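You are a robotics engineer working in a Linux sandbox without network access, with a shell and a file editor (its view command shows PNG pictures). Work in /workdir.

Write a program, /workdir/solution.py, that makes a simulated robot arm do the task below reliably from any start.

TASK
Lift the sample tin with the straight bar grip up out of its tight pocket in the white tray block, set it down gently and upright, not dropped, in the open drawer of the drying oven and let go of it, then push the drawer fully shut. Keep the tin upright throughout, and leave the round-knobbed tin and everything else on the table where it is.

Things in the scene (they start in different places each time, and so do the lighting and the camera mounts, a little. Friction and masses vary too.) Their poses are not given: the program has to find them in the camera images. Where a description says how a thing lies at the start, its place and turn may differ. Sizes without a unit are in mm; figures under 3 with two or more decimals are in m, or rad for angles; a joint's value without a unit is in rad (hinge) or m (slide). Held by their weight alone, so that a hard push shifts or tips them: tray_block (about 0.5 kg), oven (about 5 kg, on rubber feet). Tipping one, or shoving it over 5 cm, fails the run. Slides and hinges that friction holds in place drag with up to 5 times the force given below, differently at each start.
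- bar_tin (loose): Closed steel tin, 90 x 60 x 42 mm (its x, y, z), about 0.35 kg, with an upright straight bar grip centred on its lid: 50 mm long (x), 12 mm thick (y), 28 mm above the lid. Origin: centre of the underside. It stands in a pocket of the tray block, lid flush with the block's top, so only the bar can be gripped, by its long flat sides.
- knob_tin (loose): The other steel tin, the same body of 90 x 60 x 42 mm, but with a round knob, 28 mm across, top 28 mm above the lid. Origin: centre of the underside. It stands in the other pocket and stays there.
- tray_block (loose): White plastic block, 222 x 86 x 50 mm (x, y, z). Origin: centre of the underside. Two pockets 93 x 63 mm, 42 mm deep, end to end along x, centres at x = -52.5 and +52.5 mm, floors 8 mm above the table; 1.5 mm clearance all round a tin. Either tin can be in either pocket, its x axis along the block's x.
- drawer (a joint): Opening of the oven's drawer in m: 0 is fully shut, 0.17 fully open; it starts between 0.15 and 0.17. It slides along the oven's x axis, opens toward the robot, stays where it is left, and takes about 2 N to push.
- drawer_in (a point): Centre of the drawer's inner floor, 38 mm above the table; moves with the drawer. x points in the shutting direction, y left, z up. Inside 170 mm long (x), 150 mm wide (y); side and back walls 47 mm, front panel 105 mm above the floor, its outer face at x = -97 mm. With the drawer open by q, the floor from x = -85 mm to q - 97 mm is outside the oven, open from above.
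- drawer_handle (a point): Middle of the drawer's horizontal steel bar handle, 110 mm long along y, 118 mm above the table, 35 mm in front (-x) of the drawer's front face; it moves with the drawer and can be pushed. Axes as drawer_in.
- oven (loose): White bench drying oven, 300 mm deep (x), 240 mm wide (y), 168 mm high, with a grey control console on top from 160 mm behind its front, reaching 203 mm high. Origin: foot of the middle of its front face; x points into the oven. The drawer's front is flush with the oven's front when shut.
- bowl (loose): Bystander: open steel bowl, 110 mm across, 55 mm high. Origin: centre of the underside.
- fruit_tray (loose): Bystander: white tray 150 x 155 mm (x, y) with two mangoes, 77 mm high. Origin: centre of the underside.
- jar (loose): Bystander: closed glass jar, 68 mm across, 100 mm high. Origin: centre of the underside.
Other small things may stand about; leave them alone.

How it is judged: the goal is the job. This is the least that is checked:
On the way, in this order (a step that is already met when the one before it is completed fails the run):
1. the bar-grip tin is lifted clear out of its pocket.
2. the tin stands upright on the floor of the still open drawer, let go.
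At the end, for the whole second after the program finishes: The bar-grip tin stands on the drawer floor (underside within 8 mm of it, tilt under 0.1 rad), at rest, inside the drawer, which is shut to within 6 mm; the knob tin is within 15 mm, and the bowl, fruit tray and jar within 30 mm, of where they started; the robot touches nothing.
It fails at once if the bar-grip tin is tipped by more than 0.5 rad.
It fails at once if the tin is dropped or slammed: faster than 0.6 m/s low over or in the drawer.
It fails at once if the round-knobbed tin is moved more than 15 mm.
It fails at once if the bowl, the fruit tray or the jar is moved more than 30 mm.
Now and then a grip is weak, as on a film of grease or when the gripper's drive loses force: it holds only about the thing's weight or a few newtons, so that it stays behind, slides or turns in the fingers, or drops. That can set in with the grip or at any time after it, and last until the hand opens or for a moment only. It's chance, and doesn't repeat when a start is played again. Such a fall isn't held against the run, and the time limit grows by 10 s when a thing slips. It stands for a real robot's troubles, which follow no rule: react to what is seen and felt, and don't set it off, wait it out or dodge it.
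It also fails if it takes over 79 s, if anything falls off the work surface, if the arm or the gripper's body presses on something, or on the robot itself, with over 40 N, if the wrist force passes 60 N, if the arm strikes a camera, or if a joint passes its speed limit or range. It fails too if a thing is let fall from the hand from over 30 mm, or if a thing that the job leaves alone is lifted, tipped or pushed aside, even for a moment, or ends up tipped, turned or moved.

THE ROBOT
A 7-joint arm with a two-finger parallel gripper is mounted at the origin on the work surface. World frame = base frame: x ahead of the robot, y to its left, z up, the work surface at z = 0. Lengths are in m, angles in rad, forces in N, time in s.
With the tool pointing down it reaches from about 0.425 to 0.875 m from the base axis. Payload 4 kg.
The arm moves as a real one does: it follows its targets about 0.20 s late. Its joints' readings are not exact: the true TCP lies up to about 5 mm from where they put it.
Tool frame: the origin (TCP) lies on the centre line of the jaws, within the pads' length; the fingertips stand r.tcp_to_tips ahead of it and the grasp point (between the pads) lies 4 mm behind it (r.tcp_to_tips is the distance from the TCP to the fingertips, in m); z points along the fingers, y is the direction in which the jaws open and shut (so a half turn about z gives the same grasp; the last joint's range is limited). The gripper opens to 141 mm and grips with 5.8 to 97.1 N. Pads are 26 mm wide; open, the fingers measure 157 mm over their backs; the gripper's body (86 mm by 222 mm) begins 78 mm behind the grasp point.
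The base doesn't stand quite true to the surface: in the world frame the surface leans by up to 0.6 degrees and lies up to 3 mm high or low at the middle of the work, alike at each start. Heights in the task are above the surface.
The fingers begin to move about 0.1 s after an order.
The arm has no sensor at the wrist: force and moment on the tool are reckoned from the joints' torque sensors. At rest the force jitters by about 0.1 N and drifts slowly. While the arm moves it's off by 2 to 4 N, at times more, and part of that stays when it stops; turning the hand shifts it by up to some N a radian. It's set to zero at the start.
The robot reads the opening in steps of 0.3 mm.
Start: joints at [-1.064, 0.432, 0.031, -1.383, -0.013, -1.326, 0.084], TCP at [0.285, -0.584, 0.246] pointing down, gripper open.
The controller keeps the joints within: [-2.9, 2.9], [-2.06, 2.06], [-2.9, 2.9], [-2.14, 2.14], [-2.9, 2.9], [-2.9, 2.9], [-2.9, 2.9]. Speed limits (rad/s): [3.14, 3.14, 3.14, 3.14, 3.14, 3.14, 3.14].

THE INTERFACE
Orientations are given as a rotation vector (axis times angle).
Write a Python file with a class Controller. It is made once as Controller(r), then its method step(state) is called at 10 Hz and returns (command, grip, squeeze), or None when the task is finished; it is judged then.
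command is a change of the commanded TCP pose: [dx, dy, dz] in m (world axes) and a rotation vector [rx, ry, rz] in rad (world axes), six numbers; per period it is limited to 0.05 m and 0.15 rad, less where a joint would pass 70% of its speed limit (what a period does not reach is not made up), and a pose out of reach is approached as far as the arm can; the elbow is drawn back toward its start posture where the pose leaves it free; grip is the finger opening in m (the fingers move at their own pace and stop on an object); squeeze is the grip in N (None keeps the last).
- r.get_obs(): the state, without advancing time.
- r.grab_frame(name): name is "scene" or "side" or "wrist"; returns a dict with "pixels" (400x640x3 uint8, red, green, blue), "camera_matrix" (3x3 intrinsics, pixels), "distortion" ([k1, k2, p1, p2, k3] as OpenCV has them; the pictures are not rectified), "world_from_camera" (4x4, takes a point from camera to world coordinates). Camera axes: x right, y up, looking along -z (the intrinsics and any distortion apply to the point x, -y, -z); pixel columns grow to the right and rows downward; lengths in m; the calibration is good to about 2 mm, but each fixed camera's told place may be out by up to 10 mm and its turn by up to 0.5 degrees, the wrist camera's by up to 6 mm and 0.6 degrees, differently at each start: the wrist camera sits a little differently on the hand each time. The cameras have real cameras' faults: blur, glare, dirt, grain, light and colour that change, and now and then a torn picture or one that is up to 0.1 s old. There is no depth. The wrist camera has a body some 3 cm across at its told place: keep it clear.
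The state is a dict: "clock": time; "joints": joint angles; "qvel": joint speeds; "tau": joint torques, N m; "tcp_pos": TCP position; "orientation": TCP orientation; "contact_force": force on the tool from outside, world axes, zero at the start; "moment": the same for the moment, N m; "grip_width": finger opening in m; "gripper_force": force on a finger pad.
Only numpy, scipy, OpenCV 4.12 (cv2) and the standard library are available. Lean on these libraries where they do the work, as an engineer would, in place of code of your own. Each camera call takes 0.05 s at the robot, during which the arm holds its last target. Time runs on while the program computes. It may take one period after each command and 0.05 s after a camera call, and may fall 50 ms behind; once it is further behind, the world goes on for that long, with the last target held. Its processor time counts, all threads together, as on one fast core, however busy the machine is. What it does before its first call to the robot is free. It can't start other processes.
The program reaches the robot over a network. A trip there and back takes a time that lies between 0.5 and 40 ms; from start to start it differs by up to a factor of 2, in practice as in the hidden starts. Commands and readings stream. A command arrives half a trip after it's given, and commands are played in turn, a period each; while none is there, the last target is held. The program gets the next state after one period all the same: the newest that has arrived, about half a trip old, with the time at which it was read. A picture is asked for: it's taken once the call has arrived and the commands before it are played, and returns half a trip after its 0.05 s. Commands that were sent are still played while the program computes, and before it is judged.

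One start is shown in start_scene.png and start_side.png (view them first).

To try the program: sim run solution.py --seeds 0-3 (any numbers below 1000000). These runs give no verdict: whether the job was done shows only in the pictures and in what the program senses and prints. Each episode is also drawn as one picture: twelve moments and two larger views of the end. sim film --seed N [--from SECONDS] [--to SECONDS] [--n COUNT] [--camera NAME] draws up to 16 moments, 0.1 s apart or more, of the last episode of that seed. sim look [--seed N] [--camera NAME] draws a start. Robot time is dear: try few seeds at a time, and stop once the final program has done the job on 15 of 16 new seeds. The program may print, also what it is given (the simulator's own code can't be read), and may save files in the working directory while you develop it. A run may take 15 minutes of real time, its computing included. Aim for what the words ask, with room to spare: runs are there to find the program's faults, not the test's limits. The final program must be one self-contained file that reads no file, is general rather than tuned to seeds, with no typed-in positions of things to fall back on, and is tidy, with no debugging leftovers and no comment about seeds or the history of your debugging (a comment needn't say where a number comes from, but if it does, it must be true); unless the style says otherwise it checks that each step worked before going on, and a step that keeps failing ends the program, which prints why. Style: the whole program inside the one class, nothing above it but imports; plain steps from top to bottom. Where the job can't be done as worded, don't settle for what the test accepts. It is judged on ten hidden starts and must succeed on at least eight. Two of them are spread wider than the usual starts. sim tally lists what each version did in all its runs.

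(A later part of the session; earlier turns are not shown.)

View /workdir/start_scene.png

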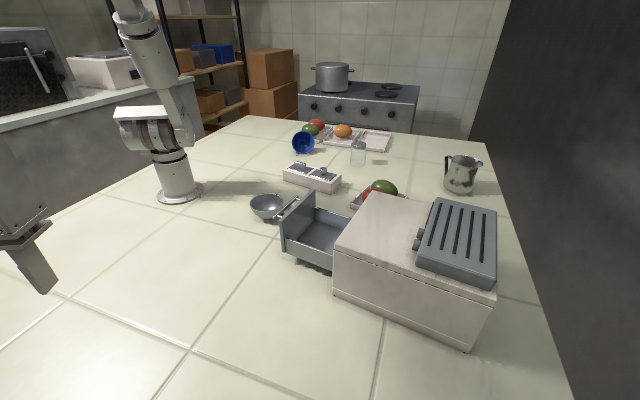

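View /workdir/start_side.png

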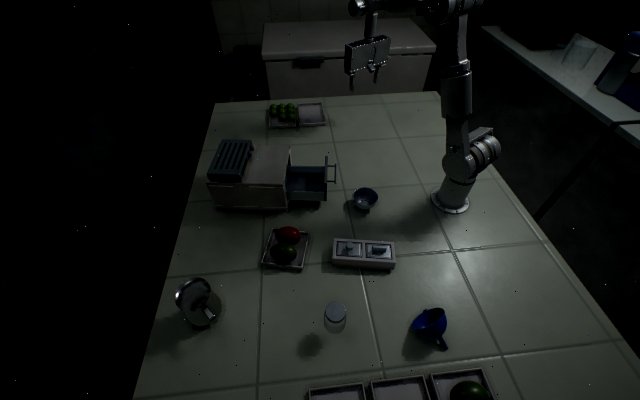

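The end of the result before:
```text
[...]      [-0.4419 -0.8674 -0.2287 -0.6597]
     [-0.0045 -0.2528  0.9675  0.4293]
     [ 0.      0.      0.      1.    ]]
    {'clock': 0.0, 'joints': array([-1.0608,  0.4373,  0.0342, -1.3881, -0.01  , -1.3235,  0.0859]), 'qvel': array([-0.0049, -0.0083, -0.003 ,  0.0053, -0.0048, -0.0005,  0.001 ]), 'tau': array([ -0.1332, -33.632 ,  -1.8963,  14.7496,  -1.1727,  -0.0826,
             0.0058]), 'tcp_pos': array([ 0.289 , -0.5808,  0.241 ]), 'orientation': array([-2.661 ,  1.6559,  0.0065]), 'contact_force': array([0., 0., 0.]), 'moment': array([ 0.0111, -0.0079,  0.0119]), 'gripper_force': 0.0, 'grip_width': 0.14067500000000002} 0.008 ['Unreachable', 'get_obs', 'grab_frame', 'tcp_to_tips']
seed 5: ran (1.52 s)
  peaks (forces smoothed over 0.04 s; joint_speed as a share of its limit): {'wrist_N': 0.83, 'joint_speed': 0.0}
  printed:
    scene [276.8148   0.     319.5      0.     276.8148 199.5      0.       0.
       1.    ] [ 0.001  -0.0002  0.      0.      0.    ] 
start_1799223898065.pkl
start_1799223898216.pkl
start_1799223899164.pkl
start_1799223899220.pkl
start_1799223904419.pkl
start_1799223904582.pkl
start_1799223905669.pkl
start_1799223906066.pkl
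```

```bash
cd /workdir; cat > dev/m.py <<'E'
import pickle,glob,cv2,numpy as np
from scipy.spatial.transform import Rotation as R
np.set_printoptions(precision=4,suppress=True)
fs=sorted(glob.glob('data/start_*'))
def rect(f,z=0.05,x=(0.2,1.2),y=(-0.6,0.6),res=0.0025):
    X,Y=np.meshgrid(np.arange(*x,res),np.arange(y[1],y[0],-res))
    P=np.stack([X,Y,X*0+z],-1); T=f['world_from_camera']; c=(P-T[:3,3])@T[:3,:3]; K=f['camera_matrix']
    u=K[0,0]*c[...,0]/-c[...,2]+K[0,2]; v=K[1,1]*c[...,1]/c[...,2]+K[1,2]
    return cv2.remap(f['pixels'][...,::-1].copy(),u.astype('f'),v.astype('f'),cv2.INTER_CUBIC)
a=[];b=[]
for f in fs:
    o,fr=pickle.load(open(f,'rb'))
    a.append(np.hstack([fr[n]['pixels'][...,::-1] for n in fr]))
    b.append(rect(fr['side']))
Rt=R.from_rotvec(o['orientation']).as_matrix();T=fr['wrist']['world_from_camera']
print(Rt,Rt.T@T[:3,:3],Rt.T@(T[:3,3]-o['tcp_pos']))
cv2.imwrite('pics/a.png',np.vstack(a[:4]));cv2.imwrite('pics/b.png',np.vstack(a[4:]))
cv2.imwrite('pics/c.png',np.vstack([np.hstack(b[:4]),np.hstack(b[4:])]))
E
python3 dev/m.py
```

View /workdir/pics/a.png

View /workdir/pics/b.png

View /workdir/pics/c.png

```text
[[ 0.4417 -0.8972  0.0004]
 [-0.8971 -0.4417  0.0085]
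 [-0.0075 -0.0042 -1.    ]] [[ 0.0003  0.9693  0.2457]
 [ 1.     -0.0004  0.0003]
 [ 0.0004  0.2457 -0.9693]] [ 0.0773  0.0179 -0.1888]
```

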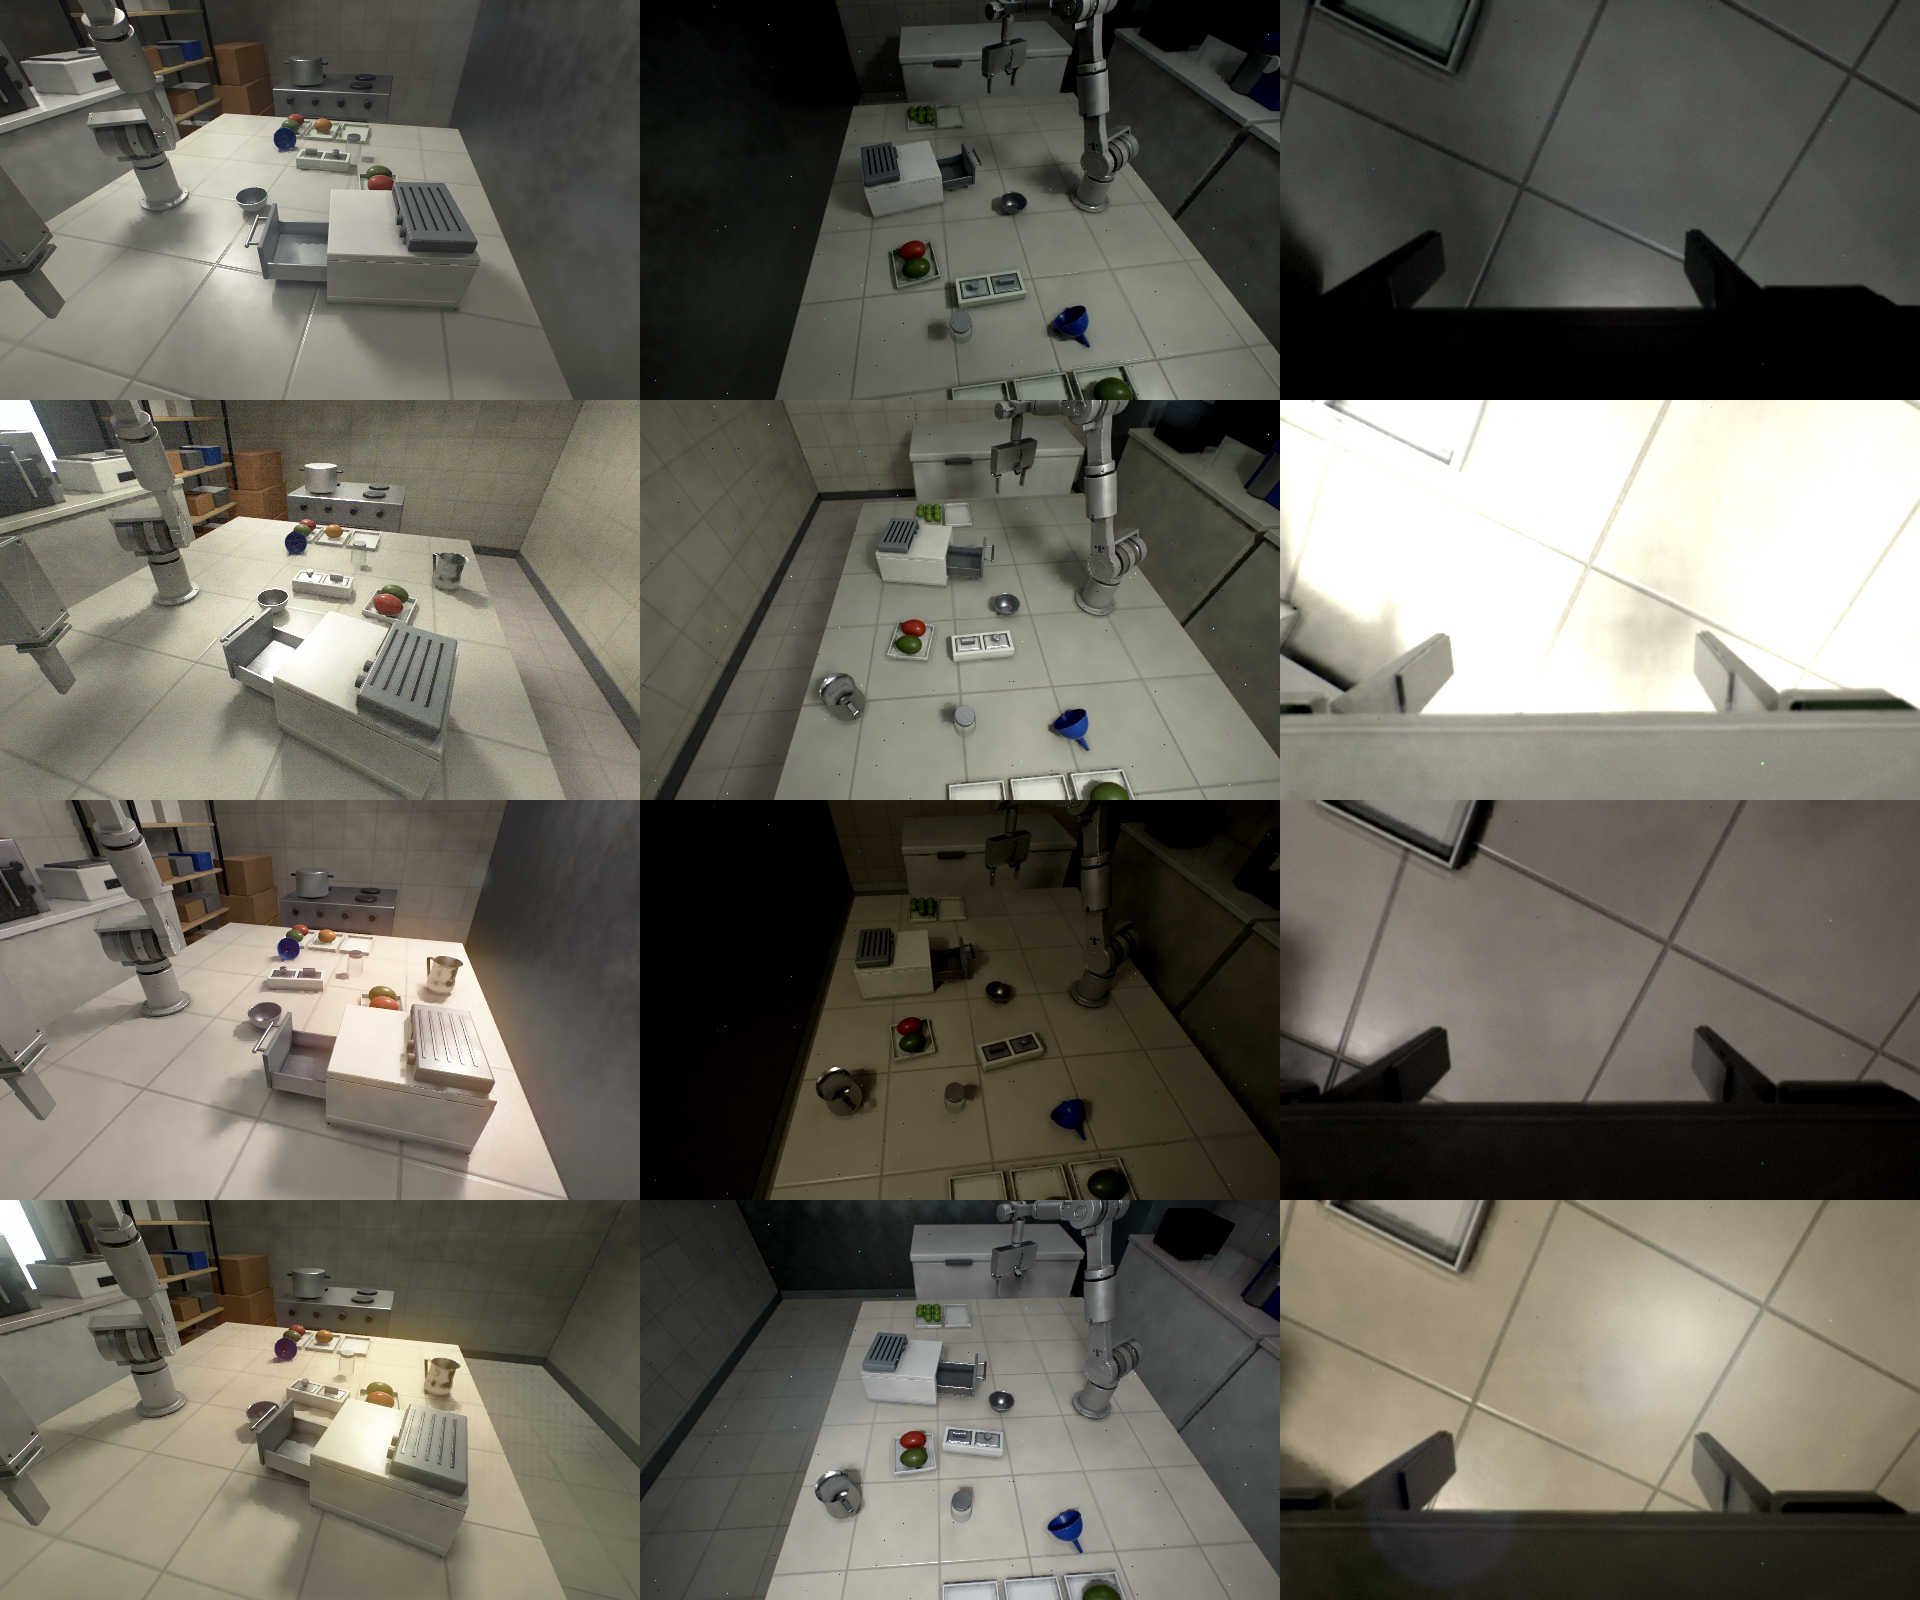

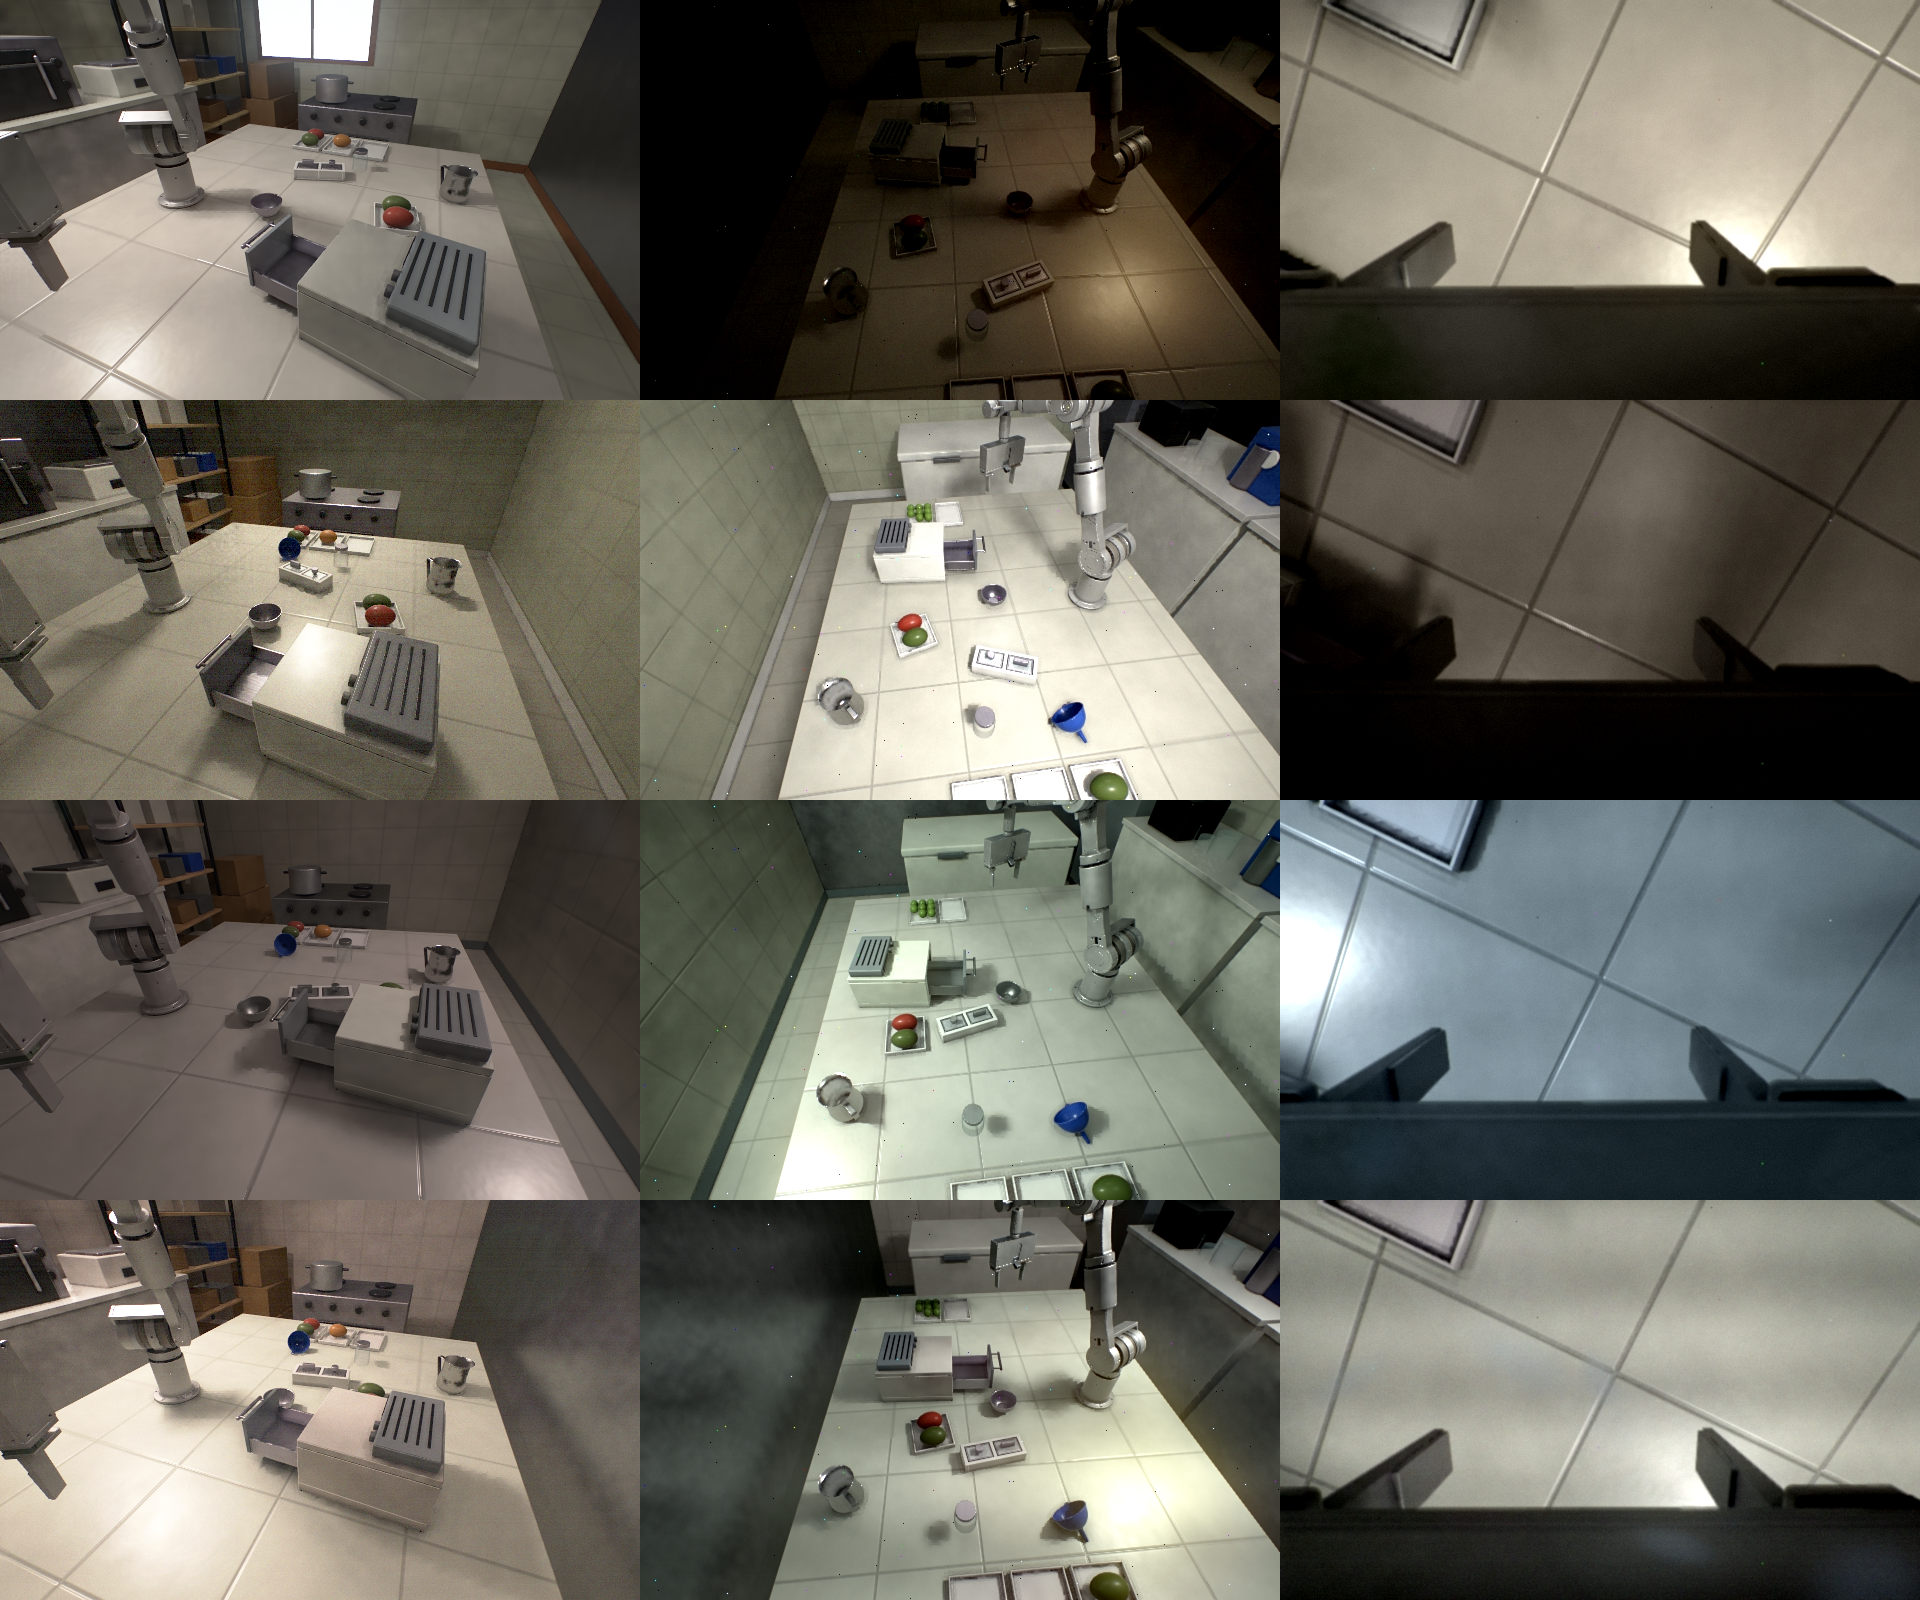

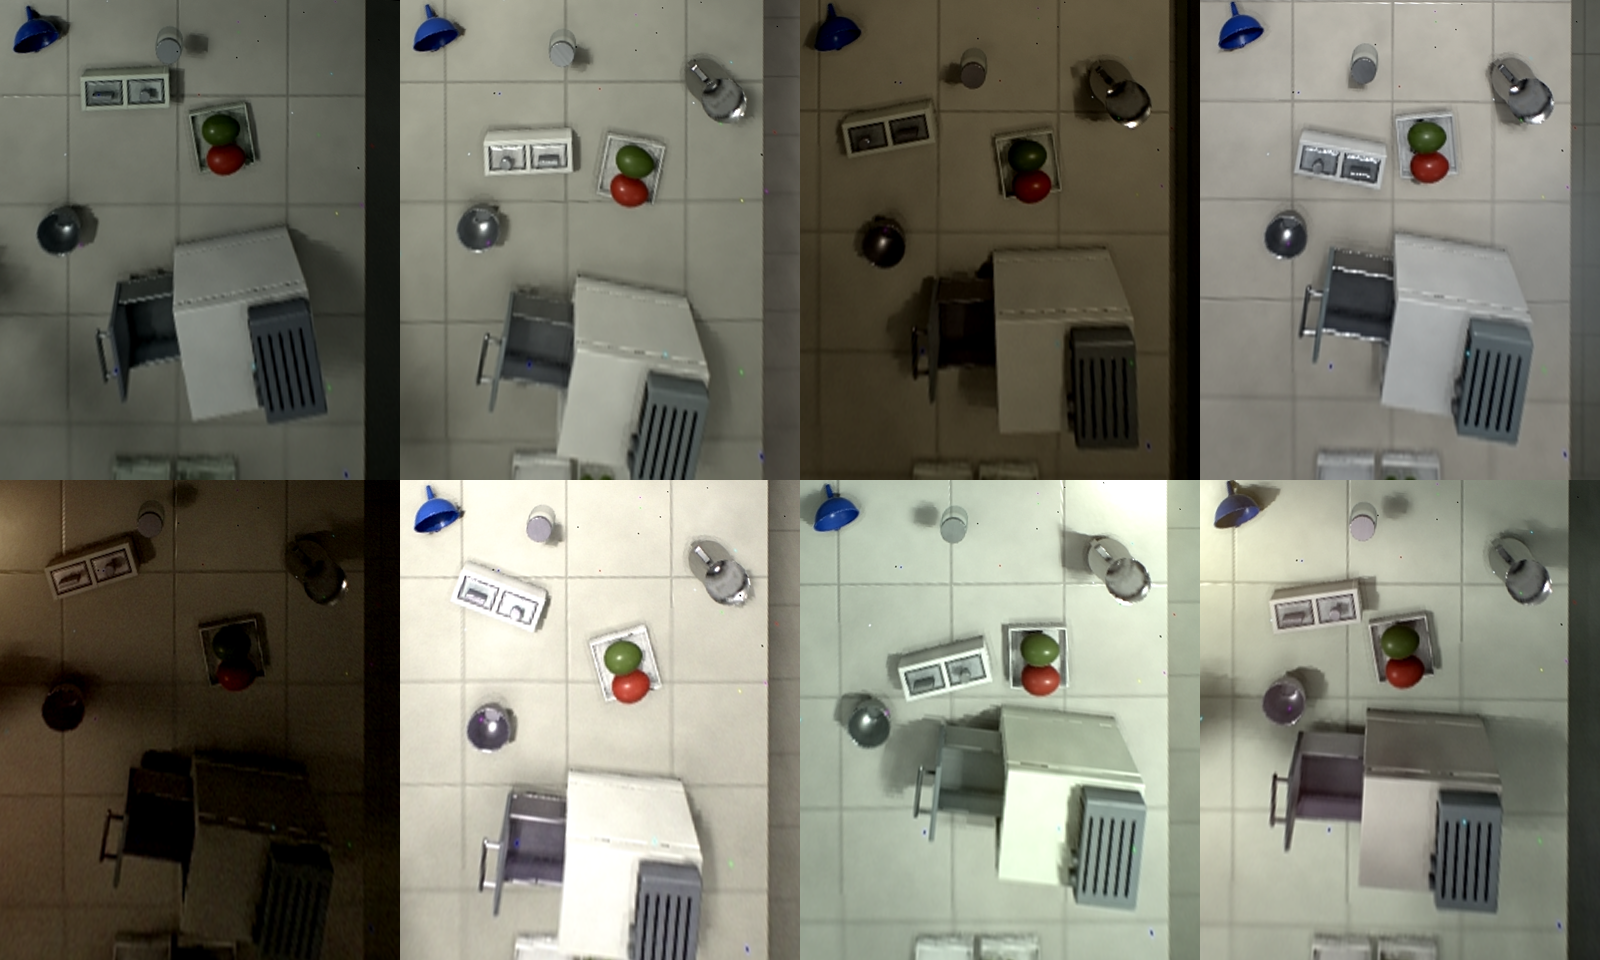

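```bash
cd /workdir; cat > dev/p1.py <<'E'
import numpy as np, pickle, time, os
from scipy.spatial.transform import Rotation as R
class Controller:
    def __init__(s,r):
        s.r=r; s.st=r.get_obs(); s.p=s.st['tcp_pos'].copy(); s.R=R.from_rotvec(s.st['orientation']); s.g=s.run(); s.log=[]; s.fr=[]; s.grip=0.14
    def step(s,st):
        s.st=st; s.log.append((st,s.p.copy()))
        return next(s.g,None)
    def move(s,p,yaw,v=0.3):
        Rg=R.from_euler('z',yaw)*R.from_euler('x',np.pi)
        d=np.array(p)-s.p; w=(Rg*s.R.inv()).as_rotvec()
        n=int(max(np.linalg.norm(d)/v,np.linalg.norm(w)/0.8,0.4)*15)
        u=np.linspace(0,1,n+1); u=np.diff(u*u*(3-2*u))
        for k in u:
            s.p=s.p+d*k; yield np.r_[d*k,w*k],s.grip,None
        s.R=Rg
        for k in range(6): yield np.zeros(6),s.grip,None
        print(np.round(p,3),np.round(s.st['tcp_pos']-s.p,4),np.round(s.st['joints'],2),np.round(s.st['contact_force'],1),s.st['clock'])
    def snap(s,*names):
        for n in names: s.fr.append((n,s.st,s.r.grab_frame(n)))
    def run(s):
        s.snap('scene','side','wrist')
        yield from s.move([0.35,-0.55,0.40],-1.0)
        yield from s.move([0.6,-0.2,0.42],0)
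        s.snap('wrist')
        yield from s.move([0.56,-0.2,0.25],0)
        s.snap('wrist')
        s.grip=0.05
        yield from s.move([0.53,0.25,0.36],0)
        s.snap('wrist')
        yield from s.move([0.48,0.25,0.17],0)
        s.snap('wrist','wrist')
        s.grip=0.0
        yield from s.move([0.38,0.05,0.17],0)
        s.snap('wrist')
        pickle.dump((s.fr,s.log),open("/workdir/data/ex_%d.pkl"%(time.time()*1000),"wb"))
E
sim run dev/p1.py --seeds 0-3 | cut -c1-300
cat > dev/m.py <<'E'
import pickle,glob,cv2,numpy as np
for i,f in enumerate(sorted(glob.glob('data/ex_*'))):
    fr,log=pickle.load(open(f,'rb'))
    im=[x[2]['pixels'][...,::-1] for x in fr[3:]]
    cv2.imwrite('pics/e%d.png'%i,np.vstack([np.hstack(im[:3]),np.hstack(im[3:])]))
E
python3 dev/m.py
```

```text
seed 0: ran (13.53 s)
  peaks (forces smoothed over 0.04 s; joint_speed as a share of its limit): {'wrist_N': 2.5, 'joint_speed': 0.24}
  printed:
    [ 0.35 -0.55  0.4 ] [-0.0038 -0.0032  0.0048] [-1.    0.4   0.1  -1.07 -0.05 -1.67  0.1 ] [-1.2  0.7 -2.2] 1.6
    [ 0.6  -0.2   0.42] [-0.0041 -0.004   0.0055] [-0.44  0.33  0.28 -1.12 -0.09 -1.69 -0.18] [-9.3 -3.7 -1.3] 4.3
    [ 0.56 -0.2   0.25] [-0.0039 -0.0034  0.0058] [-0.36  0.3   0.12 -1.55 -0.04 -1.29 -0.23] [-8.  -3.1 -0. ] 5.775
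    [0.53 0.25 0.36] [-0.0037 -0.004   0.0055] [ 0.36  0.23  0.22 -1.39 -0.06 -1.52  0.58] [-9.5 -3.8 -0.7] 8.7417
    [0.48 0.25 0.17] [-0.004  -0.0035  0.0059] [ 0.5   0.26  0.09 -1.8  -0.03 -1.08  0.61] [-8.1 -3.2  1.2] 10.3167
    [0.38 0.05 0.17] [-0.004  -0.0036  0.0055] [ 0.4   0.   -0.15 -2.1  -0.01 -1.03  0.26] [-6.3 -1.6 -1.8] 12.1583
seed 1: ran (13.62 s)
  peaks (forces smoothed over 0.04 s; joint_speed as a share of its limit): {'wrist_N': 2.5, 'joint_speed': 0.24}
  printed:
    [ 0.35 -0.55  0.4 ] [-0.0038 -0.0033  0.0048] [-1.    0.4   0.1  -1.07 -0.05 -1.67  0.1 ] [ 0.9  1.1 -0.4] 1.625
    [ 0.6  -0.2   0.42] [-0.0041 -0.004   0.0055] [-0.44  0.33  0.28 -1.12 -0.09 -1.69 -0.18] [ 1.2  6.1 -0.7] 4.325
    [ 0.56 -0.2   0.25] [-0.0039 -0.0034  0.0058] [-0.36  0.3   0.12 -1.55 -0.04 -1.29 -0.23] [2.4 5.9 1.7] 5.8083
    [0.53 0.25 0.36] [-0.0037 -0.0041  0.0055] [ 0.36  0.23  0.22 -1.39 -0.06 -1.52  0.58] [ 1.5  5.8 -0.3] 8.7917
    [0.48 0.25 0.17] [-0.0039 -0.0034  0.006 ] [ 0.5   0.26  0.09 -1.8  -0.03 -1.08  0.61] [3.8 5.7 1.1] 10.375
    [0.38 0.05 0.17] [-0.004  -0.0036  0.0055] [ 0.4   0.   -0.15 -2.1  -0.01 -1.03  0.26] [ 3.6  6.4 -0.6] 12.2333
seed 2: ran (13.61 s)
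  peaks (forces smoothed over 0.04 s; joint_speed as a share of its limit): {'wrist_N': 2.5, 'joint_speed': 0.24}
  printed:
    [ 0.35 -0.55  0.4 ] [-0.0038 -0.0033  0.0048] [-1.    0.4   0.1  -1.07 -0.05 -1.67  0.1 ] [ 0.5 -0.4 -1.8] 1.625
    [ 0.6  -0.2   0.42] [-0.0041 -0.004   0.0055] [-0.44  0.33  0.28 -1.12 -0.09 -1.69 -0.18] [-0.1  0.3  0.7] 4.325
    [ 0.56 -0.2   0.25] [-0.0039 -0.0034  0.0058] [-0.36  0.3   0.12 -1.55 -0.04 -1.29 -0.23] [-0.3  1.8  1.9] 5.8083
    [0.53 0.25 0.36] [-0.0037 -0.004   0.0055] [ 0.36  0.23  0.22 -1.39 -0.06 -1.52  0.58] [ 0.1 -0.  -1.8] 8.7833
    [0.48 0.25 0.17] [-0.0039 -0.0034  0.006 ] [ 0.5   0.26  0.09 -1.8  -0.03 -1.08  0.61] [ 0.7  0.9 -0.3] 10.3667
    [0.38 0.05 0.17] [-0.004  -0.0036  0.0055] [ 0.4   0.   -0.15 -2.1  -0.01 -1.03  0.26] [ 2.3  2.4 -0. ] 12.225
seed 3: ran (13.52 s)
  peaks (forces smoothed over 0.04 s; joint_speed as a share of its limit): {'wrist_N': 2.5, 'joint_speed': 0.24}
  printed:
    [ 0.35 -0.55  0.4 ] [-0.0038 -0.0032  0.0048] [-1.    0.4   0.1  -1.07 -0.05 -1.67  0.1 ] [-0.7 -1.1 -3.2] 1.6
    [ 0.6  -0.2   0.42] [-0.0041 -0.0039  0.0055] [-0.44  0.33  0.28 -1.12 -0.09 -1.69 -0.18] [-2.9 -0.5 -1.8] 4.3
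    [ 0.56 -0.2   0.25] [-0.0039 -0.0034  0.0058] [-0.36  0.3   0.12 -1.55 -0.04 -1.29 -0.23] [ 0.1 -0.4 -0.4] 5.7667
    [0.53 0.25 0.36] [-0.0037 -0.004   0.0055] [ 0.36  0.23  0.22 -1.39 -0.06 -1.52  0.58] [-2.3 -0.8 -3.3] 8.7417
    [0.48 0.25 0.17] [-0.004  -0.0034  0.0059] [ 0.5   0.26  0.09 -1.8  -0.03 -1.08  0.61] [-1.5 -0.2 -0.1] 10.3083
    [0.38 0.05 0.17] [-0.004  -0.0036  0.0055] [ 0.4   0.   -0.15 -2.1  -0.01 -1.03  0.26] [-1.   1.1 -2.8] 12.15
seed 0 drawn, picture: /workdir/pics/film_12_0.png
seed 1 drawn, picture: /workdir/pics/film_12_1.png
seed 2 drawn, picture: /workdir/pics/film_12_2.png
seed 3 drawn, picture: /workdir/pics/film_12_3.png
4 run
```

View /workdir/pics/e0.png

View /workdir/pics/e1.png

View /workdir/pics/e2.png

View /workdir/pics/e3.png

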